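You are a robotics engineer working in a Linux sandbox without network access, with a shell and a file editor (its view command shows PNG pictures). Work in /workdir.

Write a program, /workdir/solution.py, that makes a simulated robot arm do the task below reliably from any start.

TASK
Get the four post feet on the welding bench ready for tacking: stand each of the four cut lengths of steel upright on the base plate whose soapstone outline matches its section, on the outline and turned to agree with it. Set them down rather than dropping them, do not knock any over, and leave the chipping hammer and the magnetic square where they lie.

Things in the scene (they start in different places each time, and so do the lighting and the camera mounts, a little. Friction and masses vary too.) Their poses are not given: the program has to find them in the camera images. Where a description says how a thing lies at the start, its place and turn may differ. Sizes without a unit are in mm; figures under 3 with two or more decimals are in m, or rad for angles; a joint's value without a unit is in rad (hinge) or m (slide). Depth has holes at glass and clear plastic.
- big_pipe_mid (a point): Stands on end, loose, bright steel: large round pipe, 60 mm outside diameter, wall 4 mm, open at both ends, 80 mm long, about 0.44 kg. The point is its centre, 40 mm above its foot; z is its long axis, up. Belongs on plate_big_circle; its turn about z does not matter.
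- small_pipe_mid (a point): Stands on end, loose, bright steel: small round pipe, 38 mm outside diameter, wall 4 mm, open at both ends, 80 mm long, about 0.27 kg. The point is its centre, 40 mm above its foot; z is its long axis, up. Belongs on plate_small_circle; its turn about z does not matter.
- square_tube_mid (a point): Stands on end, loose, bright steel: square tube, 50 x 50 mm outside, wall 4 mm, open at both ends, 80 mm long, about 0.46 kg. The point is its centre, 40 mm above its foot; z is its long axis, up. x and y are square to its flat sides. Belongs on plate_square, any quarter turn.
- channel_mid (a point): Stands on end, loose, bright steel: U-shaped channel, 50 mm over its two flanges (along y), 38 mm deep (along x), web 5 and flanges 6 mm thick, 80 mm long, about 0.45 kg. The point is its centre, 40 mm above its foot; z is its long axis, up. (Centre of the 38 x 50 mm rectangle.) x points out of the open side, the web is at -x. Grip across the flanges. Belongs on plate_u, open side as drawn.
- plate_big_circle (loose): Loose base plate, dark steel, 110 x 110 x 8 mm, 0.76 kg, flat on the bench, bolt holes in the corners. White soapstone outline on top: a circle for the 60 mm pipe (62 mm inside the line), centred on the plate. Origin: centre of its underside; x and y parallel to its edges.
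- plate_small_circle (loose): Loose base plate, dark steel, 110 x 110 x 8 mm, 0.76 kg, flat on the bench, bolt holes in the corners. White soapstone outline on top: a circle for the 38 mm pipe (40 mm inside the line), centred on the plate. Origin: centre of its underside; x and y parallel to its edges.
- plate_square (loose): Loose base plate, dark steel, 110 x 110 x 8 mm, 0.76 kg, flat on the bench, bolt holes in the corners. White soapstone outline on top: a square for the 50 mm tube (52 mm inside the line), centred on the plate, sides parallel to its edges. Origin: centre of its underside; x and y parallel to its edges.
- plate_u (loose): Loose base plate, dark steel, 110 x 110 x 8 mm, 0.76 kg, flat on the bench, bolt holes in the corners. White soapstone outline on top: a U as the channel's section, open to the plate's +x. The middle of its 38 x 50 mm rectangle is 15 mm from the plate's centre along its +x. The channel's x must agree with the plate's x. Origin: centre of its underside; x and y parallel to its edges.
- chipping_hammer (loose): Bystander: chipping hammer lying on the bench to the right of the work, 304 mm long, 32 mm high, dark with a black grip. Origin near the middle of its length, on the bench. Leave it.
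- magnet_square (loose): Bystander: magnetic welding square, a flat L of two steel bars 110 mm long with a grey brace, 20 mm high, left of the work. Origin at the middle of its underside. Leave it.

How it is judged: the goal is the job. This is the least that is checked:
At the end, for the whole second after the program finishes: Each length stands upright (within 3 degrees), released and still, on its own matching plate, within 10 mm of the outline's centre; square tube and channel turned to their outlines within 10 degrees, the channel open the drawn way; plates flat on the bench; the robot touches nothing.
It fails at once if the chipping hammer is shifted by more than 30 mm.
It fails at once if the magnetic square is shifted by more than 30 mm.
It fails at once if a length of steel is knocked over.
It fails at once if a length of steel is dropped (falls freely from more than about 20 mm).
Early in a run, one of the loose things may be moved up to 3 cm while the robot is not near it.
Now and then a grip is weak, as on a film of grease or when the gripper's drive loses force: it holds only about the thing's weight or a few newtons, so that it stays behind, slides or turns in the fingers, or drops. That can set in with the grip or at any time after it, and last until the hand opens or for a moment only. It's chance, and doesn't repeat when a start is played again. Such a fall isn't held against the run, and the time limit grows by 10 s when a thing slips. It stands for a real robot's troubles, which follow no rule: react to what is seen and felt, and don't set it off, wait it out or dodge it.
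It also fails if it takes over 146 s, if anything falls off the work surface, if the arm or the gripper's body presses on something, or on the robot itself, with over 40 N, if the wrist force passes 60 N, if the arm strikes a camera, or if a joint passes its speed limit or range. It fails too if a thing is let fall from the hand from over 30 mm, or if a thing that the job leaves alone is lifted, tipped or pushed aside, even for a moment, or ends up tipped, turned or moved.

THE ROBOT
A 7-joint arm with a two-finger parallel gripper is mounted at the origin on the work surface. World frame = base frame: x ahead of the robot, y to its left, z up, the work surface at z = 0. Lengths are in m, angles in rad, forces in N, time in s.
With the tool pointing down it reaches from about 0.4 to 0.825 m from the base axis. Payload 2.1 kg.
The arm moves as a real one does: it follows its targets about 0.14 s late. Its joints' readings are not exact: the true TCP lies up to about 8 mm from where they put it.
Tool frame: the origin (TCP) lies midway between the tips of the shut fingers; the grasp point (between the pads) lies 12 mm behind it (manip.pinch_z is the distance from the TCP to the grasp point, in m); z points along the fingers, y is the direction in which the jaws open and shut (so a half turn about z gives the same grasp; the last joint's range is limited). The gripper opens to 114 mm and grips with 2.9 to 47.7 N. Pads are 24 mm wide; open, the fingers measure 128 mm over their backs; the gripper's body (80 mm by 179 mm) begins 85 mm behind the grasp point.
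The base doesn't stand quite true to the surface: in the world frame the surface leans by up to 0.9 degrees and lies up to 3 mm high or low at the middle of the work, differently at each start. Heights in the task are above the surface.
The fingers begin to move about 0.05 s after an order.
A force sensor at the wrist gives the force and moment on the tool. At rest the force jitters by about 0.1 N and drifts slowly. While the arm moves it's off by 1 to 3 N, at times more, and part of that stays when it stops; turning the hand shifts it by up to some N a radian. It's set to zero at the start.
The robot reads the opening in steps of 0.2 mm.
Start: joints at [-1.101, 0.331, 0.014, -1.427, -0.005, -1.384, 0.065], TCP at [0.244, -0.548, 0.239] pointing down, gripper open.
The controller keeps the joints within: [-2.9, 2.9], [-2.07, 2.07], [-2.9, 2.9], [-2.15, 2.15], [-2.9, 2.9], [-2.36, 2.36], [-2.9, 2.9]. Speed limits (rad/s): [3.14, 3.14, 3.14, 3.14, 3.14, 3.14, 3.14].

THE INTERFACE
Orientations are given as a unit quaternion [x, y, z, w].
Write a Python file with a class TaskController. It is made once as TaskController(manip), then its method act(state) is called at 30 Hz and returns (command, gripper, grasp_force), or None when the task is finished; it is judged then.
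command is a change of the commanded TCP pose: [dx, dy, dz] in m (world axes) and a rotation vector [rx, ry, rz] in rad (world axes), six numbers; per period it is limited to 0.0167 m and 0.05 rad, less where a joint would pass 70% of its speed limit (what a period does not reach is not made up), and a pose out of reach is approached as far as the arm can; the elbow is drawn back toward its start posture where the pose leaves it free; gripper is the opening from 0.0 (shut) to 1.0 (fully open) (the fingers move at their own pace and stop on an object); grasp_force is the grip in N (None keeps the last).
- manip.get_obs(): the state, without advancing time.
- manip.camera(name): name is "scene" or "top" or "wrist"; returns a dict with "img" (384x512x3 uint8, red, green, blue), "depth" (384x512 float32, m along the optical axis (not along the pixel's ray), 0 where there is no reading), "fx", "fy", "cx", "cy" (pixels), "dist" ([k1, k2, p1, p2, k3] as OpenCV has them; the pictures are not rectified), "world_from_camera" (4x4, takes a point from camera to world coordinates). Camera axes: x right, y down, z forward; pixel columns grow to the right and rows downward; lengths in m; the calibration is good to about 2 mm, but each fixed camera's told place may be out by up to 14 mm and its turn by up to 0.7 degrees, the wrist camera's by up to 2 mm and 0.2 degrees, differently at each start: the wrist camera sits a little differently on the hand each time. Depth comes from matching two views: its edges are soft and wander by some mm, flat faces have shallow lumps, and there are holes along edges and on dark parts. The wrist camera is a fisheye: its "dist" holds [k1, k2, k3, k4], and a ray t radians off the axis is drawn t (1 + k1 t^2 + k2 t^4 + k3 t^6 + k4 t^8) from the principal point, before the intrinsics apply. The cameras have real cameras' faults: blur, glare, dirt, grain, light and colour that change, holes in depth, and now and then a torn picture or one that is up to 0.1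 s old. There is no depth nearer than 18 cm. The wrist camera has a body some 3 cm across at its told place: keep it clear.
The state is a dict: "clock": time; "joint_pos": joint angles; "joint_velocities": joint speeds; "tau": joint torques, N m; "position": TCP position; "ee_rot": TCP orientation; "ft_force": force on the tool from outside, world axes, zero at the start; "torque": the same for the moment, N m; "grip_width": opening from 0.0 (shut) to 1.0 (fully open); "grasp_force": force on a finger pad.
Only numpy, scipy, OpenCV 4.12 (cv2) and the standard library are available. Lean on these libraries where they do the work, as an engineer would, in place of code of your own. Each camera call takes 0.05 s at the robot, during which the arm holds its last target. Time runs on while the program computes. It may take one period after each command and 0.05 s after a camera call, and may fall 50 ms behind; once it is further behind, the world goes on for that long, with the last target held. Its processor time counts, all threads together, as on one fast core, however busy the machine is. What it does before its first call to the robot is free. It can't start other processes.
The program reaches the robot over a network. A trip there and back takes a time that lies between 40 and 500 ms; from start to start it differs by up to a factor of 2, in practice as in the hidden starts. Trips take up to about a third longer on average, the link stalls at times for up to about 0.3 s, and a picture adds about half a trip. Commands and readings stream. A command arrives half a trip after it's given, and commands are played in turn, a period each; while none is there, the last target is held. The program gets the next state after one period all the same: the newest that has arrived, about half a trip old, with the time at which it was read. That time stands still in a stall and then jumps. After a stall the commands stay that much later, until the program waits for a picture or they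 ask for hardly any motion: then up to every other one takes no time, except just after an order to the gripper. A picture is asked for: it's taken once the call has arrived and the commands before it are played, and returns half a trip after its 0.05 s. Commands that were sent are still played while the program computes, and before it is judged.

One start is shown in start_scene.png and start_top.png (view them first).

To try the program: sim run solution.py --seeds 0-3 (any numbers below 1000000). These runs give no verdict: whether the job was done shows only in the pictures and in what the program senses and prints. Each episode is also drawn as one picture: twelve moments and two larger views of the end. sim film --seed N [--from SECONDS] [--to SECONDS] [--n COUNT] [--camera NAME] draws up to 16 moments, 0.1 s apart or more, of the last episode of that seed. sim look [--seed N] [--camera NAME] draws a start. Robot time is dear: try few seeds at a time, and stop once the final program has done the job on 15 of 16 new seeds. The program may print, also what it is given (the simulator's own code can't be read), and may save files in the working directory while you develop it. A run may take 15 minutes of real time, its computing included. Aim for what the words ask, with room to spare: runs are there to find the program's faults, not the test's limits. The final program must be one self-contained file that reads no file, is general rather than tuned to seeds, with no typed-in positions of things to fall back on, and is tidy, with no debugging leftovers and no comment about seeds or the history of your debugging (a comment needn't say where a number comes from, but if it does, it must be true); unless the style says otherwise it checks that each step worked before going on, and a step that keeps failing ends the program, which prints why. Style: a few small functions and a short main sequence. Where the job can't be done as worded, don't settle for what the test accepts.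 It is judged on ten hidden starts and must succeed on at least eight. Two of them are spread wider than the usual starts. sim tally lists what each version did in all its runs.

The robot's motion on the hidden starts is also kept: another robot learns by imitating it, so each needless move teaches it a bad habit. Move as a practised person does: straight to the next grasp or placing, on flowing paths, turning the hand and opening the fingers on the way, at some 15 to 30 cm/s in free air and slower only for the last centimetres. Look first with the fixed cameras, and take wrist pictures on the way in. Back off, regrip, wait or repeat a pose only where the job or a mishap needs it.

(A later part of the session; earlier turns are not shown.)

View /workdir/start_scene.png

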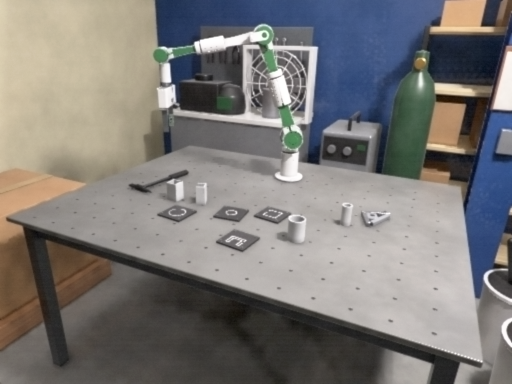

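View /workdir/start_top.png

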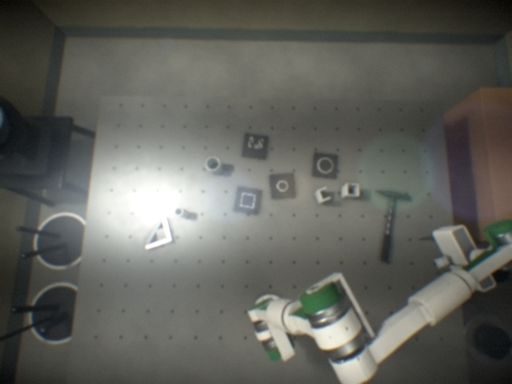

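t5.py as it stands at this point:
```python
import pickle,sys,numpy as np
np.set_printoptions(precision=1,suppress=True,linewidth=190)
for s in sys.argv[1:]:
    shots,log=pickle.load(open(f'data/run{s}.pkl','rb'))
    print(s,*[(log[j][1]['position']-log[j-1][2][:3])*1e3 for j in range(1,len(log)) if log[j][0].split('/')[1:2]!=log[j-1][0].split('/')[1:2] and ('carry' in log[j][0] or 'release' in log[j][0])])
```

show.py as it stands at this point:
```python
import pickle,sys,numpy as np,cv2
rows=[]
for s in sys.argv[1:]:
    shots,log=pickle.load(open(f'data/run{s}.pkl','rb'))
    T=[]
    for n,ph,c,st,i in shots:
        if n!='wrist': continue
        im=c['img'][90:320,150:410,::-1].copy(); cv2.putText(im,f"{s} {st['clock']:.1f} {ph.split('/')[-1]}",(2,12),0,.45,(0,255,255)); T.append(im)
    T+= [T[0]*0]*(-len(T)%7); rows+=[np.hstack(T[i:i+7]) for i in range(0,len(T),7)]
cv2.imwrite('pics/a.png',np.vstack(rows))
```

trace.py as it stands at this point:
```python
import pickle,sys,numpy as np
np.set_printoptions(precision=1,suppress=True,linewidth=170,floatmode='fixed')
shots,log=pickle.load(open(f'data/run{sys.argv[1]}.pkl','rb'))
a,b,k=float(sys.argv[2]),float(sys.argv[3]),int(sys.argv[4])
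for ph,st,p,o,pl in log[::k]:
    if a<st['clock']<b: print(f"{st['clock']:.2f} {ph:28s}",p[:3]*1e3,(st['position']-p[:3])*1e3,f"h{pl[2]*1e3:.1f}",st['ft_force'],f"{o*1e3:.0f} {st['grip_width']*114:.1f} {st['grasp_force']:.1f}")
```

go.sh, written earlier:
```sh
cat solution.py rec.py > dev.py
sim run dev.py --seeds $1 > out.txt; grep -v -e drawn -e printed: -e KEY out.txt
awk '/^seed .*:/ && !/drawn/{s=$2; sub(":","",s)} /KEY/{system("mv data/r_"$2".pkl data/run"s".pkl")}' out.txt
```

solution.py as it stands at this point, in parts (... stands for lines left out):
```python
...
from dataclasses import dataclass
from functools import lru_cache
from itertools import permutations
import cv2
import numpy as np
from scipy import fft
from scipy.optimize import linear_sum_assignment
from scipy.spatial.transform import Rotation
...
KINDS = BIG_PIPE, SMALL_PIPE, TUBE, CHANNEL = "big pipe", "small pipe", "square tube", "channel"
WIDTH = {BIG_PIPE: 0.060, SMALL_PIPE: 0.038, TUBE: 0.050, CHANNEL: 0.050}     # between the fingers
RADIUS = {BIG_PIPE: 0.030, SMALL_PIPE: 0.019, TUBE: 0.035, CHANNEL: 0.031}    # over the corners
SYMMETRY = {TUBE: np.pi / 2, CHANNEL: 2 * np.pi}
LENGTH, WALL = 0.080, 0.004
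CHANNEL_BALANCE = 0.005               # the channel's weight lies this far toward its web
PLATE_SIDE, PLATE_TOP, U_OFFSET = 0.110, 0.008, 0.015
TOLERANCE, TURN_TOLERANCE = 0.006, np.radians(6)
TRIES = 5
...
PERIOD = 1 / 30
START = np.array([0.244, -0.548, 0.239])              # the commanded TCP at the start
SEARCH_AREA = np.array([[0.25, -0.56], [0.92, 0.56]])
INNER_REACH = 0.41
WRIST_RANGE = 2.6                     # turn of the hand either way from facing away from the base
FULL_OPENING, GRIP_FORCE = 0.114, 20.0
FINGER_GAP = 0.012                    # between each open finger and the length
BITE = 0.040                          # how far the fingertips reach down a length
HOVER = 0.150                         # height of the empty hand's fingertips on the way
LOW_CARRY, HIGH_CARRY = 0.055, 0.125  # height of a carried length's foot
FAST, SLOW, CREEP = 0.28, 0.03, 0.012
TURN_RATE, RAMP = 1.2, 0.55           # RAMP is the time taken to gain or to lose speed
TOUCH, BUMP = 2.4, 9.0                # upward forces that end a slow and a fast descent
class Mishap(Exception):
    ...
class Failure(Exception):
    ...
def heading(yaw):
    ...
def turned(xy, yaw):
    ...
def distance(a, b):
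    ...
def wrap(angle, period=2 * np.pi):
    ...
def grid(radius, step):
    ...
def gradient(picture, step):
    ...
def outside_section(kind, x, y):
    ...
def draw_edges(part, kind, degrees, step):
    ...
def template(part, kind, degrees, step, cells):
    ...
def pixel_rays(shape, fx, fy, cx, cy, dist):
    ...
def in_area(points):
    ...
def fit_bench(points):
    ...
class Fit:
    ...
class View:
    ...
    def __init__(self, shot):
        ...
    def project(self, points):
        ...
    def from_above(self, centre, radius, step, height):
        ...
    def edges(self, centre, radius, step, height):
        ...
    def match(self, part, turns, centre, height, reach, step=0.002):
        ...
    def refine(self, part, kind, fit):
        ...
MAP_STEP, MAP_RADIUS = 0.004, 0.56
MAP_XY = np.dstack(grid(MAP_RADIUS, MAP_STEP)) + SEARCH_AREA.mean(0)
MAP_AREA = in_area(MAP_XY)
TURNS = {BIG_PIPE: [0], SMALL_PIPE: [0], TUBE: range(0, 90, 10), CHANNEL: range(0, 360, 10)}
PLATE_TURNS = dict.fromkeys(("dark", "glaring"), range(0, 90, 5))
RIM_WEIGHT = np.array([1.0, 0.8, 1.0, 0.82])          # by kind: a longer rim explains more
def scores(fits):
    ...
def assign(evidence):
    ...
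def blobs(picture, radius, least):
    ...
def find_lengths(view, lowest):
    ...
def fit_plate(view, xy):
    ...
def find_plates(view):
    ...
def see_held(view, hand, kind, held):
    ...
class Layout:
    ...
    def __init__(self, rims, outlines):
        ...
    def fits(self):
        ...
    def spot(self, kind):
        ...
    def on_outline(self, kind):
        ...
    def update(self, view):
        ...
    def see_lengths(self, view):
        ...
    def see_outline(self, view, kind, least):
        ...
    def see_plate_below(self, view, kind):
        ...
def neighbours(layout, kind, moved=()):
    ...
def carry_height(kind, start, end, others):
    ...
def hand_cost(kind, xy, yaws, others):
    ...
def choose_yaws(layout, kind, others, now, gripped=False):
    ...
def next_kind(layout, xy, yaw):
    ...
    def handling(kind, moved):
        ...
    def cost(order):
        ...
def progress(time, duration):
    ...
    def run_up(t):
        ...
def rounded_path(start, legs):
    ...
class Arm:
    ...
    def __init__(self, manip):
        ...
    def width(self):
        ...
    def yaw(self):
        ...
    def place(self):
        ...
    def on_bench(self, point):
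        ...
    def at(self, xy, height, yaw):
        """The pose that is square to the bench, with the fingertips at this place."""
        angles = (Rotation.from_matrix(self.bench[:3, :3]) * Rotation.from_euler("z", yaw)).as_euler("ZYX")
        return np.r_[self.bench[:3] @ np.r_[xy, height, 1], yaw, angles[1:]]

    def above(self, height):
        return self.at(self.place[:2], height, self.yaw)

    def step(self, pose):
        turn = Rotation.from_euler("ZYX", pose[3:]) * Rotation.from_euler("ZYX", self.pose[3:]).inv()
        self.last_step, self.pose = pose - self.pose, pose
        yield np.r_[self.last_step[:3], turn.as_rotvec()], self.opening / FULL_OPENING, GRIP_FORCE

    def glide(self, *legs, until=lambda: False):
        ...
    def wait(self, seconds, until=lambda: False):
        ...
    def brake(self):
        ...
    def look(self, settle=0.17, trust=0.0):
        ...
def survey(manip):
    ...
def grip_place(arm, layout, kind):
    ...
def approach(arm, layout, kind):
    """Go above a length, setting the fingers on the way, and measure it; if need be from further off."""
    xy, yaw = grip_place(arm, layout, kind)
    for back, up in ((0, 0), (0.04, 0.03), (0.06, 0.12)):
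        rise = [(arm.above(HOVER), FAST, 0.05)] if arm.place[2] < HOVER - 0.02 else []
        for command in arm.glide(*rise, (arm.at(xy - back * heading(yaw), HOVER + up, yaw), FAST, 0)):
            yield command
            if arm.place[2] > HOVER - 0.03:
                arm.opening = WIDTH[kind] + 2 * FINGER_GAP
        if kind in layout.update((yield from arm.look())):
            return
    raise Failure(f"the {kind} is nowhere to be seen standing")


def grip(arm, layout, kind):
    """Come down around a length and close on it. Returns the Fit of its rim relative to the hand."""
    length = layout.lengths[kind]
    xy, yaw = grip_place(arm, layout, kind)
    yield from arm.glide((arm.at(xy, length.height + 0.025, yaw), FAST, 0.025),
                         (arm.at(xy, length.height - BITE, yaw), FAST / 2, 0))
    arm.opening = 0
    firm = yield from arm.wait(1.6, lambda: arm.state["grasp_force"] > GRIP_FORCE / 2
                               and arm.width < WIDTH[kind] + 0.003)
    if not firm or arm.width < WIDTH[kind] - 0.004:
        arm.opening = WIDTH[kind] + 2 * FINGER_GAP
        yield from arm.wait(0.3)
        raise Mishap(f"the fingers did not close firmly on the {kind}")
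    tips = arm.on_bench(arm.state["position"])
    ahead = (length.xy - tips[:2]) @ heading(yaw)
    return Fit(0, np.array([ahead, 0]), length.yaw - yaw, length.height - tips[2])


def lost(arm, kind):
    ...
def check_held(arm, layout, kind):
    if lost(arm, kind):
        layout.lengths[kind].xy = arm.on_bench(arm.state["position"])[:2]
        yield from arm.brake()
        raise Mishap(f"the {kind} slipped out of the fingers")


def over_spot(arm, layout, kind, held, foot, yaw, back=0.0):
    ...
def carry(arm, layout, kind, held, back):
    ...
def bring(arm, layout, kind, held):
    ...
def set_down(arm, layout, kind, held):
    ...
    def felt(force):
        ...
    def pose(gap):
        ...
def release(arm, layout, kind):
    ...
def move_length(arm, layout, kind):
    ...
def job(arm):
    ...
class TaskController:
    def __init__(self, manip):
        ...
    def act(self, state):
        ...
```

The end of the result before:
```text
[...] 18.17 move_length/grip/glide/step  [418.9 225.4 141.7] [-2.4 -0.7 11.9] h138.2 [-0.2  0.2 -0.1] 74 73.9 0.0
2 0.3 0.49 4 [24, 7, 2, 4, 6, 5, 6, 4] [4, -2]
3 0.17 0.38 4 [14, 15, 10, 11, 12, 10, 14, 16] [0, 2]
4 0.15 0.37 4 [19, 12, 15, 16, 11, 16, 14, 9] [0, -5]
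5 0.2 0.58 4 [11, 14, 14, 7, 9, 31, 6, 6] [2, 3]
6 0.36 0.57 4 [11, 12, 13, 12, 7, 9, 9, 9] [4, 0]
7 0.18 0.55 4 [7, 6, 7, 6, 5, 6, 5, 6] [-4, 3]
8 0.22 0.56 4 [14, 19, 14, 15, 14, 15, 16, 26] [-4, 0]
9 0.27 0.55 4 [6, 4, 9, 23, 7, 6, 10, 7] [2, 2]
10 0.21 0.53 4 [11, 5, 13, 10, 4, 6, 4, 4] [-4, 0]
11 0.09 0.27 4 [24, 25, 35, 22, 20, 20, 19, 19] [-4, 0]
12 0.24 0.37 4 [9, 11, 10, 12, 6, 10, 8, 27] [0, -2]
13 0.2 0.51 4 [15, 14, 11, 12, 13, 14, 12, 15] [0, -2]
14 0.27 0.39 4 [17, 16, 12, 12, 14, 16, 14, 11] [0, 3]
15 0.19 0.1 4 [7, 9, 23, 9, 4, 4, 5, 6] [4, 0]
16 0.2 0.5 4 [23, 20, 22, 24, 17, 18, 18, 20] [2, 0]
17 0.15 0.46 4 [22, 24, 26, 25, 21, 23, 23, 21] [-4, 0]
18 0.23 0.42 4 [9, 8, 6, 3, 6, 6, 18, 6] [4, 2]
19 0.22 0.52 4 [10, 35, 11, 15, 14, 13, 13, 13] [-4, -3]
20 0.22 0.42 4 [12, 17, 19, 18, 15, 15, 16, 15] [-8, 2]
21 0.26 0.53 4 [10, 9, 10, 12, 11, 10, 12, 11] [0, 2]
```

```bash
cd /workdir; python3 - <<'E'
s=open('solution.py').read()
def rep(a,b):
    global s
    assert s.count(a)==1,(a,s.count(a)); s=s.replace(a,b)
rep('''        yield from arm.brake()
''','''        arm.open_for(kind)
        yield from arm.brake()
''')
s=s.replace("arm.opening = WIDTH[kind] + 2 * FINGER_GAP","arm.open_for(kind)")
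rep('''    def step(self, pose):''','''    def open_for(self, kind):
        self.opening = WIDTH[kind] + 2 * FINGER_GAP

    def step(self, pose):''')
rep('''        if kind in layout.update((yield''','''        yield from arm.wait(1.0, lambda: arm.width > 0.05)        # shut fingers would hide it
        if kind in layout.update((yield''')
open('solution.py','w').write(s)
E
sh go.sh 100-107; python3 t5.py 100 101 102 103
```

```text
seed 100: ran (37.72 s, 0.23 s of it while the program computed)
  peaks (forces smoothed over 0.04 s; joint_speed as a share of its limit): {'wrist_N': 15.33, 'joint_speed': 0.24}
      channel held 0.89 [-0.3  1. ] 41->41
          placed 0.94 plate 0.82 miss 1.0 tw 1 t 10.8
      small pipe held 0.78 [-0.5  1.9] 40->40
          placed 0.93 plate 0.56 miss 1.0 tw 0 t 18.7
      big pipe held 0.76 [-0.3  1. ] 40->40
          placed 0.90 plate 0.74 miss 1.0 tw 0 t 26.6
      square tube held 0.72 [-1.  1.] 40->40
          placed 0.95 plate 0.56 miss 1.0 tw 0 t 35.4
    all four lengths stand on their outlines
seed 101: ran (38.24 s, 0.25 s of it while the program computed)
  peaks (forces smoothed over 0.04 s; joint_speed as a share of its limit): {'wrist_N': 8.91, 'joint_speed': 0.37}
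      channel held 0.84 [0.1 2. ] 41->41
          placed 0.92 plate 0.85 miss 1.0 tw -2 t 10.9
      big pipe held 0.75 [-0.  1.] 40->40
          placed 0.90 plate 0.74 miss 0.0 tw 0 t 19.0
      square tube held 0.61 [-0.9  1.1] 40->40
          placed 0.87 plate 0.60 miss 1.0 tw -1 t 26.9
      small pipe held 0.69 [0. 1.] 40->40
          placed 0.89 plate 0.59 miss 1.0 tw 0 t 35.8
    all four lengths stand on their outlines
seed 102: ran (43.77 s, 0.32 s of it while the program computed)
  peaks (forces smoothed over 0.04 s; joint_speed as a share of its limit): {'wrist_N': 11.6, 'joint_speed': 0.31}
      small pipe held 0.82 [-0.5  1.3] 41->41
          placed 0.90 plate 0.63 miss 1.0 tw 0 t 11.0
      square tube held 0.00 [0. 0.] 40->40
          placed 0.51 plate 0.94 miss 2.2 tw 1 t 19.4
      big pipe held 0.60 [-0.9  2.1] 40->40
          placed 0.72 plate 0.75 miss 0.0 tw 0 t 29.4
      channel held 0.00 [0. 0.] 40->40
          placed 0.57 plate 0.76 miss 2.2 tw -3 t 41.3
    all four lengths stand on their outlines
seed 103: ran (27.57 s, 0.41 s of it while the program computed)
  peaks (forces smoothed over 0.04 s; joint_speed as a share of its limit): {'wrist_N': 6.12, 'joint_speed': 0.35}
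      channel held 0.88 [-0.3  0.9] 41->41
          placed 0.94 plate 0.82 miss 2.2 tw -1 t 10.8
      square tube held 0.86 [-1.2  0.8] 40->40
          placed 0.94 plate 0.65 miss 1.0 tw 0 t 20.5
    giving up: the small pipe is nowhere to be seen standing
seed 104: ran (48.88 s, 0.2 s of it while the program computed)
  peaks (forces smoothed over 0.04 s; joint_speed as a share of its limit): {'wrist_N': 9.74, 'joint_speed': 0.79}
      small pipe held 0.40 [-0.9  0.4] 41->41
          placed 0.61 plate 0.61 miss 1.0 tw 0 t 9.7
    14.7 s: the big pipe slipped out of the fingers
    19.0 s: the big pipe slipped out of the fingers
      big pipe held 0.00 [0. 0.] 40->40
          placed 0.60 plate 0.74 miss 1.4 tw 0 t 26.6
      channel held 0.80 [0.1 2.2] 40->40
          placed 0.95 plate 0.76 miss 1.4 tw 0 t 35.6
      square tube held 0.00 [0. 0.] 40->40
          placed 0.72 plate 0.57 miss 2.0 tw -1 t 46.4
    all four lengths stand on their outlines
seed 105: ran (44.3 s, 0.17 s of it while the program computed)
  peaks (forces smoothed over 0.04 s; joint_speed as a share of its limit): {'wrist_N': 10.59, 'joint_speed': 0.24}
      square tube held 0.79 [0.2 1. ] 41->41
          placed 0.95 plate 0.50 miss 1.0 tw 0 t 9.6
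      small pipe held 0.79 [ 0. -0.] 40->40
          placed 0.93 plate 0.62 miss 0.0 tw 0 t 19.6
    24.4 s: the channel slipped out of the fingers
      channel held 0.77 [-0.  0.] 40->40
          placed 0.94 plate 0.83 miss 1.0 tw 0 t 32.9
      big pipe held 0.78 [ 0. -0.] 40->40
          placed 0.88 plate 0.71 miss 0.0 tw 0 t 41.9
    all four lengths stand on their outlines
seed 106: ran (36.78 s, 0.16 s of it while the program computed)
  peaks (forces smoothed over 0.04 s; joint_speed as a share of its limit): {'wrist_N': 8.53, 'joint_speed': 0.5}
      square tube held 0.68 [0.3 2. ] 41->41
          placed 0.90 plate 0.64 miss 2.2 tw 0 t 9.2
      big pipe held 0.62 [-0.7  2.1] 40->40
          placed 0.72 plate 0.76 miss 1.0 tw 0 t 17.4
      channel held 0.00 [0. 0.] 40->40
          placed 0.54 plate 0.70 miss 2.2 tw 1 t 26.2
      small pipe held 0.00 [0. 0.] 40->40
          placed 0.60 plate 0.60 miss 2.0 tw 0 t 34.3
    all four lengths stand on their outlines
seed 107: ran (41.64 s, 0.2 s of it while the program computed)
  peaks (forces smoothed over 0.04 s; joint_speed as a share of its limit): {'wrist_N': 10.81, 'joint_speed': 0.55}
      channel held 0.89 [-1.1  0.9] 41->41
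          placed 0.96 plate 0.87 miss 0.0 tw -1 t 9.5
      big pipe held 0.77 [-0.8  0.6] 41->39
          placed 0.90 plate 0.78 miss 0.0 tw 0 t 18.2
      small pipe held 0.77 [-0.8  0.6] 40->40
          placed 0.90 plate 0.57 miss 0.0 tw 0 t 28.2
    32.7 s: the square tube slipped out of the fingers
      square tube held 0.71 [0.1 1. ] 40->40
          placed 0.88 plate 0.55 miss 1.0 tw 0 t 39.3
    all four lengths stand on their outlines
8 run
100 [-1.6 -0.7 -1.3] [ 0.5 -0.4  2.6] [-0.  -0.3  0.1] [ 0.3 -0.9  1.9] [-0.9 -0.6  0.1] [-0.8 -0.1  2.5] [-0.8 -0.6 -0.1] [-0.2  0.1  2.7]
101 [-0.8 -0.4 -0.9] [ 0.1 -0.2  2.7] [-0.  -0.4 -0.1] [-0.1 -0.1  2.6] [-0.3 -0.7  0.1] [-0.3 -0.4  2.4] [-0.4 -0.  -0. ] [-0.3  0.3  2.4]
102 [-1.7 -0.5 -0.6] [ 0.5 -0.4  2.4] [-1.2 -0.5 -0.1] [-0.1 -0.1  2.8] [-0.3 -0.7 -0.2] [-0.2 -0.1  2.1] [ 0.2 -0.5  0.1] [ 0.  -0.2  2.5]
103 [-0.7 -0.2 -0.7] [ 1.4 -1.5  3. ] [ 0.1 -0.7 -0.1] [0.2 1.3 3.2]
```

```bash
cd /workdir; python3 show.py 103 104 102; python3 trace.py 104 13 20 2; ls -t pics | head -12
```

View /workdir/pics/a.png

```text
13.03 move_length/grip/glide/step  [515.9   7.7  44.0] [ 0.1 -0.2 16.8] h40.0 [ 0.3 -0.4  0.1] 84 84.0 0.0
13.11 move_length/grip/wait/step   [515.9   7.7  44.0] [-0.1 -0.1  9.2] h40.0 [ 0.0 -0.5  0.2] 0 84.0 0.0
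13.18 move_length/grip/wait/step   [515.9   7.7  44.0] [-0.1 -0.1  4.9] h40.0 [-0.3 -0.3  0.3] 0 84.0 0.0
13.24 move_length/grip/wait/step   [515.9   7.7  44.0] [-0.1 -0.1  2.2] h40.0 [-0.1  0.4 -0.1] 0 84.0 0.0
13.31 move_length/grip/wait/step   [515.9   7.7  44.0] [ 0.0 -0.1  0.8] h40.0 [-0.1  0.1  0.0] 0 84.0 0.0
13.37 move_length/grip/wait/step   [515.9   7.7  44.0] [ 0.1 -0.1  0.3] h40.0 [-0.2 -0.2  0.3] 0 82.5 0.0
13.43 move_length/grip/wait/step   [515.9   7.7  44.0] [ 0.2 -0.1  0.1] h40.0 [-0.2  0.3  0.2] 0 75.6 0.0
13.51 move_length/grip/wait/step   [515.9   7.7  44.0] [ 0.2 -0.1 -0.0] h40.0 [-0.1  0.0 -0.0] 0 66.0 0.0
13.57 move_length/bring/carry/glide/step [515.9   7.7  44.0] [-0.9 -0.4 -0.2] h40.1 [-0.9  0.4  0.9] 0 60.6 20.0
13.63 move_length/bring/carry/glide/step [515.9   7.7  45.2] [-0.7 -0.4 -1.3] h41.3 [-0.2  0.1  1.3] 0 60.6 20.0
13.70 move_length/bring/carry/glide/step [515.9   7.7  49.2] [-0.7 -0.4 -5.3] h45.2 [-0.7 -0.1  1.9] 0 60.6 20.0
13.78 move_length/bring/carry/glide/step [515.9   7.6  56.6] [ -0.7  -0.4 -12.7] h52.6 [-0.6 -0.0  2.6] 0 60.6 20.0
13.83 move_length/bring/carry/glide/step [515.9   7.5  66.7] [ -0.7  -0.3 -22.9] h62.8 [-0.9 -0.2  3.2] 0 60.6 20.0
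13.91 move_length/bring/carry/glide/step [515.8   7.5  77.7] [ -0.7  -0.2 -33.9] h73.8 [-0.6 -0.1  3.0] 0 60.6 20.0
13.96 move_length/bring/carry/glide/step [515.8   7.4  87.5] [ -0.6  -0.2 -43.7] h83.6 [-0.6 -0.2  2.5] 0 60.6 20.0
14.03 move_length/bring/carry/glide/step [516.0   7.1  94.4] [ -0.9   0.3 -50.5] h90.5 [ 0.4 -0.5 -3.5] 0 60.6 20.0
14.10 move_length/bring/carry/glide/step [517.0   5.7  97.9] [ -3.6   2.1 -50.6] h94.0 [-0.5  0.3 -4.5] 0 60.6 20.0
14.18 move_length/bring/carry/glide/step [519.5   2.3  98.8] [ -8.5   5.8 -41.9] h94.9 [-0.9  2.1 -3.8] 0 60.6 20.0
14.24 move_length/bring/carry/glide/step [523.9  -3.7  98.7] [-11.2  11.9 -31.3] h94.9 [-0.9  0.8 -4.3] 0 60.6 20.0
14.31 move_length/bring/carry/glide/step [530.5 -12.5  98.7] [-14.8  20.7 -20.9] h94.9 [-0.8  0.3 -2.6] 0 60.6 20.0
14.37 move_length/bring/carry/glide/step [539.0 -24.0  98.6] [-22.5  32.0 -12.8] h94.9 [-0.6  0.0 -1.7] 0 58.5 22.4
14.44 move_length/bring/carry/glide/step [549.0 -37.5  98.6] [-32.3  44.3  -5.8] h94.9 [ 2.2 -1.0 -3.0] 0 58.5 20.0
14.51 move_length/bring/carry/check_held/brake/step [558.9 -50.8  98.5] [-41.7  56.0  -2.3] h94.9 [-1.0  0.1 -0.5] 84 52.3 0.0
14.57 move_length/bring/carry/check_held/brake/step [565.2 -59.3  98.4] [-43.7  60.4   0.9] h94.9 [0.2 0.5 1.8] 84 36.4 0.0
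14.64 move_length/bring/carry/check_held/brake/step [567.9 -63.0  98.4] [-39.9  56.2   2.2] h94.9 [-1.3  1.5  2.1] 84 16.2 0.0
14.69 move_length/approach         [567.9 -63.0  98.8] [-34.6  48.9   1.8] h95.2 [-2.7  1.3  0.5] 84 5.7 0.0
14.78 move_length/approach         [567.9 -63.0 101.2] [-23.9  34.0  -0.9] h97.7 [-1.3  0.7  0.0] 84 1.3 0.0
14.83 move_length/approach         [567.8 -63.0 106.9] [-15.4  22.5  -6.7] h103.4 [0.6 0.8 0.4] 84 5.7 0.0
14.91 move_length/approach         [567.2 -62.3 115.8] [ -4.4   7.6 -15.8] h112.3 [ 0.8  0.1 -0.1] 84 14.8 0.0
14.97 move_length/approach         [565.1 -59.6 126.7] [  0.3  -2.7 -26.8] h123.2 [-0.4 -0.1 -0.4] 84 22.4 0.0
15.04 move_length/approach         [561.1 -54.3 137.5] [  5.9 -10.8 -37.8] h133.9 [-0.1 -0.6 -0.3] 84 32.6 0.0
15.10 move_length/approach         [555.0 -46.2 146.1] [ 12.5 -17.6 -45.5] h142.5 [-0.3 -0.8 -0.7] 84 40.5 0.0
15.17 move_length/approach         [547.4 -36.1 151.4] [ 20.3 -26.1 -48.6] h147.7 [ 0.9  0.4 -1.2] 84 49.6 0.0
15.23 move_length/approach         [539.2 -25.0 153.5] [ 27.7 -36.4 -45.2] h149.8 [ 0.4  0.2 -1.7] 84 58.5 0.0
15.31 move_length/approach         [531.4 -14.5 153.8] [ 34.1 -46.7 -35.1] h150.0 [-0.2  0.0 -0.7] 84 68.7 0.0
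15.37 move_length/approach         [524.9  -5.8 153.8] [ 38.1 -54.6 -25.7] h150.0 [ 0.7 -0.8 -0.6] 84 76.6 0.0
15.43 move_length/approach         [520.4   0.2 153.9] [ 39.0 -55.9 -16.2] h150.0 [-0.5 -0.1 -0.3] 84 81.8 0.0
15.51 move_length/approach         [517.9   3.5 153.9] [ 36.8 -46.5  -5.4] h150.0 [ 1.6 -1.2 -0.6] 84 83.7 0.0
15.57 move_length/approach         [517.1   4.7 153.9] [ 29.6 -36.0  -1.4] h150.0 [ 1.2 -1.4  1.9] 84 83.8 0.0
15.63 move_length/approach         [517.0   4.8 153.9] [ 22.3 -25.4   0.0] h150.0 [1.2 1.1 1.2] 84 84.0 0.0
15.71 move_length/approach/look/wait/step [517.0   4.8 153.9] [ 13.1 -14.3   0.6] h150.0 [-0.5  0.5 -0.2] 84 84.0 0.0
15.77 move_length/approach/look/wait/step [517.0   4.8 153.9] [ 6.1 -8.3  0.5] h150.0 [-2.2 -0.9 -0.3] 84 84.0 0.0
15.84 move_length/grip/glide/step  [517.0   4.8 153.9] [ 2.5 -3.1  0.4] h150.0 [-0.5  0.3 -0.4] 84 84.0 0.0
16.27 move_length/grip/glide/step  [516.8   5.0 152.6] [0.2 0.1 0.9] h148.7 [-0.0 -0.2  0.1] 84 84.0 0.0
16.32 move_length/grip/glide/step  [516.3   5.8 148.5] [ 0.8 -0.8  5.0] h144.6 [-0.4 -0.3 -0.0] 84 84.0 0.0
16.39 move_length/grip/glide/step  [515.2   7.2 141.1] [ 1.8 -2.4 12.4] h137.2 [-0.4 -0.2  0.1] 84 84.0 0.0
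16.47 move_length/grip/glide/step  [513.9   9.0 131.6] [ 3.2 -4.3 22.0] h127.7 [-0.3 -0.1  0.2] 84 84.0 0.0
16.52 move_length/grip/glide/step  [512.6  10.8 121.8] [ 4.6 -6.2 31.8] h117.9 [-0.3 -0.1  0.1] 84 84.0 0.0
16.59 move_length/grip/glide/step  [511.6  12.2 113.3] [ 5.9 -7.5 39.6] h109.4 [ 0.2 -0.1  0.2] 84 84.0 0.0
16.66 move_length/grip/glide/step  [511.0  13.0 106.7] [ 6.8 -7.7 44.2] h102.8 [ 0.2 -0.3  0.1] 84 84.0 0.0
16.73 move_length/grip/glide/step  [510.8  13.3 101.3] [ 6.8 -6.9 45.0] h97.4 [0.7 1.4 0.7] 84 84.0 0.0
16.79 move_length/grip/glide/step  [510.8  13.3  95.5] [ 5.9 -5.5 43.3] h91.5 [0.2 0.4 1.1] 84 84.0 0.0
16.87 move_length/grip/glide/step  [510.8  13.4  88.2] [ 3.9 -3.7 40.2] h84.2 [ 0.7 -0.3  0.5] 84 84.0 0.0
16.93 move_length/grip/glide/step  [510.8  13.4  80.0] [ 2.4 -2.4 40.5] h76.0 [0.7 0.1 0.7] 84 84.0 0.0
16.99 move_length/grip/glide/step  [510.9  13.5  71.4] [ 1.1 -1.2 41.1] h67.5 [1.3 0.1 0.6] 84 84.0 0.0
17.06 move_length/grip/glide/step  [510.9  13.6  63.3] [ 0.4 -0.5 42.6] h59.3 [ 0.3  0.1 -0.1] 84 84.0 0.0
17.13 move_length/grip/glide/step  [510.9  13.6  56.2] [ 0.4 -0.4 42.7] h52.3 [-0.4  0.9  0.3] 84 84.0 0.0
17.19 move_length/grip/glide/step  [510.9  13.6  50.7] [ 0.4 -0.4 42.3] h46.8 [0.2 0.6 1.3] 84 84.0 0.0
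17.26 move_length/grip/glide/step  [510.9  13.7  47.0] [ 0.4 -0.4 38.5] h43.0 [ 0.3  0.6 -0.5] 84 84.0 0.0
17.32 move_length/grip/glide/step  [510.9  13.7  44.9] [ 0.3 -0.3 32.4] h40.9 [0.7 0.4 0.1] 84 84.0 0.0
17.40 move_length/grip/glide/step  [510.9  13.7  44.1] [ 0.2 -0.3 24.0] h40.1 [ 1.1 -0.1 -0.4] 84 84.0 0.0
17.46 move_length/grip/glide/step  [510.9  13.7  44.0] [ 0.1 -0.2 17.6] h40.0 [ 0.6 -0.4  0.8] 84 84.0 0.0
17.52 move_length/grip/wait/step   [510.9  13.7  44.0] [-0.0 -0.2 11.2] h40.0 [ 0.6  0.4 -0.8] 0 84.0 0.0
17.60 move_length/grip/wait/step   [510.9  13.7  44.0] [-0.1 -0.1  5.8] h40.0 [-0.5  0.1 -0.3] 0 84.0 0.0
17.66 move_length/grip/wait/step   [510.9  13.7  44.0] [-0.1 -0.1  3.0] h40.0 [ 0.3  0.4 -0.8] 0 84.0 0.0
17.73 move_length/grip/wait/step   [510.9  13.7  44.0] [-0.0 -0.1  1.2] h40.0 [-0.4  0.2 -0.4] 0 84.0 0.0
17.80 move_length/grip/wait/step   [510.9  13.7  44.0] [ 0.1 -0.1  0.3] h40.0 [-0.1  0.2 -0.3] 0 81.8 0.0
17.86 move_length/grip/wait/step   [510.9  13.7  44.0] [ 0.2 -0.1  0.1] h40.0 [-0.2  0.1 -0.2] 0 75.6 0.0
17.93 move_length/grip/wait/step   [510.9  13.7  44.0] [ 0.3 -0.1 -0.0] h40.0 [-0.1  0.0  0.0] 0 66.0 0.0
17.99 move_length/bring/carry/glide/step [510.9  13.7  44.0] [-1.1 -0.3 -0.1] h40.0 [-1.5  0.4  3.3] 0 58.5 16.8
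18.06 move_length/bring/carry/glide/step [510.9  13.7  45.2] [-1.1 -0.3 -1.3] h41.2 [-0.4 -0.4  0.4] 0 58.5 20.0
18.13 move_length/bring/carry/glide/step [510.9  13.7  49.1] [-1.1 -0.3 -5.2] h45.2 [-0.3 -0.1  1.0] 0 58.5 20.0
18.19 move_length/bring/carry/glide/step [510.9  13.6  56.6] [ -0.9  -0.2 -12.7] h52.6 [-0.8  0.2  0.8] 0 58.5 15.6
18.27 move_length/bring/carry/glide/step [510.9  13.5  66.7] [ -0.9  -0.1 -22.9] h62.7 [-0.5 -0.1  1.1] 0 58.5 9.0
18.32 move_length/bring/carry/glide/step [510.8  13.4  77.7] [ -0.9  -0.0 -34.0] h73.8 [-0.6 -0.1  0.6] 0 58.5 8.8
18.40 move_length/bring/carry/glide/step [510.8  13.4  87.6] [ -0.9   0.1 -43.8] h83.6 [-0.3 -0.1  0.2] 0 58.5 8.8
18.47 move_length/bring/carry/glide/step [511.0  13.1  94.5] [ -1.0   0.4 -50.1] h90.5 [ 0.3 -1.0 -1.4] 0 58.5 8.8
18.53 move_length/bring/carry/glide/step [512.0  11.7  98.0] [ -2.7   2.2 -48.5] h94.0 [ 0.5 -0.9 -2.4] 0 58.7 8.8
18.60 move_length/bring/carry/glide/step [514.5   8.3  98.8] [ -5.1   5.6 -40.6] h94.9 [ 0.9 -0.8 -2.2] 0 58.5 8.8
18.67 move_length/bring/carry/glide/step [518.9   2.3  98.8] [ -9.6  11.3 -30.2] h94.9 [ 1.6 -0.2 -1.5] 0 58.5 8.8
18.72 move_length/bring/carry/glide/step [525.5  -6.4  98.8] [-16.2  19.9 -22.6] h94.9 [ 0.8  0.0 -0.8] 0 58.5 8.8
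18.80 move_length/bring/carry/check_held/brake/step [532.9 -16.4  98.7] [-22.6  29.6 -11.6] h94.9 [-0.6 -0.6  1.0] 84 46.7 0.0
18.87 move_length/bring/carry/check_held/brake/step [537.6 -22.7  98.7] [-25.7  35.5  -5.5] h94.9 [-0.0  0.2  1.0] 84 28.7 0.0
18.93 move_length/bring/carry/check_held/brake/step [539.6 -25.4  98.7] [-26.5  36.8  -2.6] h94.9 [-0.4  0.7 -0.2] 84 12.8 0.0
19.00 move_length/approach         [539.6 -25.4  99.0] [-24.1  31.8  -0.0] h95.3 [-1.0  0.7 -0.3] 84 2.7 0.0
19.06 move_length/approach         [539.6 -25.4 101.4] [-18.7  25.6  -1.8] h97.7 [-1.1  0.9 -0.7] 84 0.8 0.0
19.12 move_length/approach         [539.5 -25.4 107.1] [-12.8  17.8  -7.4] h103.4 [-0.3 -0.4 -0.5] 84 4.6 0.0
19.19 move_length/approach         [538.7 -24.4 116.1] [ -3.9   6.9 -16.7] h112.4 [0.2 1.2 1.1] 84 13.3 0.0
19.26 move_length/approach         [536.1 -21.2 127.0] [  1.8  -3.8 -27.8] h123.2 [1.5 0.0 0.2] 84 22.1 0.0
19.32 move_length/approach         [531.5 -15.2 137.7] [  7.4 -12.1 -38.6] h133.9 [-0.0 -0.6 -0.4] 84 31.0 0.0
19.40 move_length/approach         [525.5  -7.3 146.3] [ 13.7 -18.7 -45.9] h142.5 [-0.3 -0.5  0.1] 84 41.2 0.0
19.46 move_length/approach         [519.3   0.8 151.6] [ 19.7 -25.7 -49.2] h147.7 [-0.2  0.8 -0.8] 84 49.1 0.0
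19.52 move_length/approach         [514.3   7.3 153.7] [ 23.9 -32.4 -45.2] h149.8 [-0.2 -0.5 -0.3] 84 58.2 0.0
19.59 move_length/approach         [511.3  11.2 153.9] [ 25.5 -36.3 -36.1] h150.0 [ 1.0  0.7 -1.0] 84 67.1 0.0
19.67 move_length/approach         [510.3  12.6 153.9] [ 23.0 -34.5 -24.1] h150.0 [-0.7  0.3  0.1] 84 77.4 0.0
19.73 move_length/approach         [510.2  12.8 153.9] [ 19.5 -28.0 -15.0] h150.0 [ 0.1 -0.3  0.1] 84 82.0 0.0
19.80 move_length/approach/look/wait/step [510.2  12.8 153.9] [ 15.8 -16.8  -5.3] h150.0 [ 0.1 -0.3  1.5] 84 83.7 0.0
19.85 move_length/approach/look/wait/step [510.2  12.8 153.9] [12.0 -9.4 -1.8] h150.0 [0.3 0.4 1.1] 84 83.8 0.0
19.93 move_length/grip/glide/step  [510.2  12.8 153.9] [ 5.6 -3.8  0.3] h149.9 [-1.4 -0.3 -0.2] 84 84.0 0.0
a.png
film_47_107.png
film_47_106.png
film_47_105.png
film_47_104.png
film_47_103.png
film_47_102.png
film_47_101.png
film_47_100.png
film_39_18.png
film_39_17.png
film_39_16.png
```

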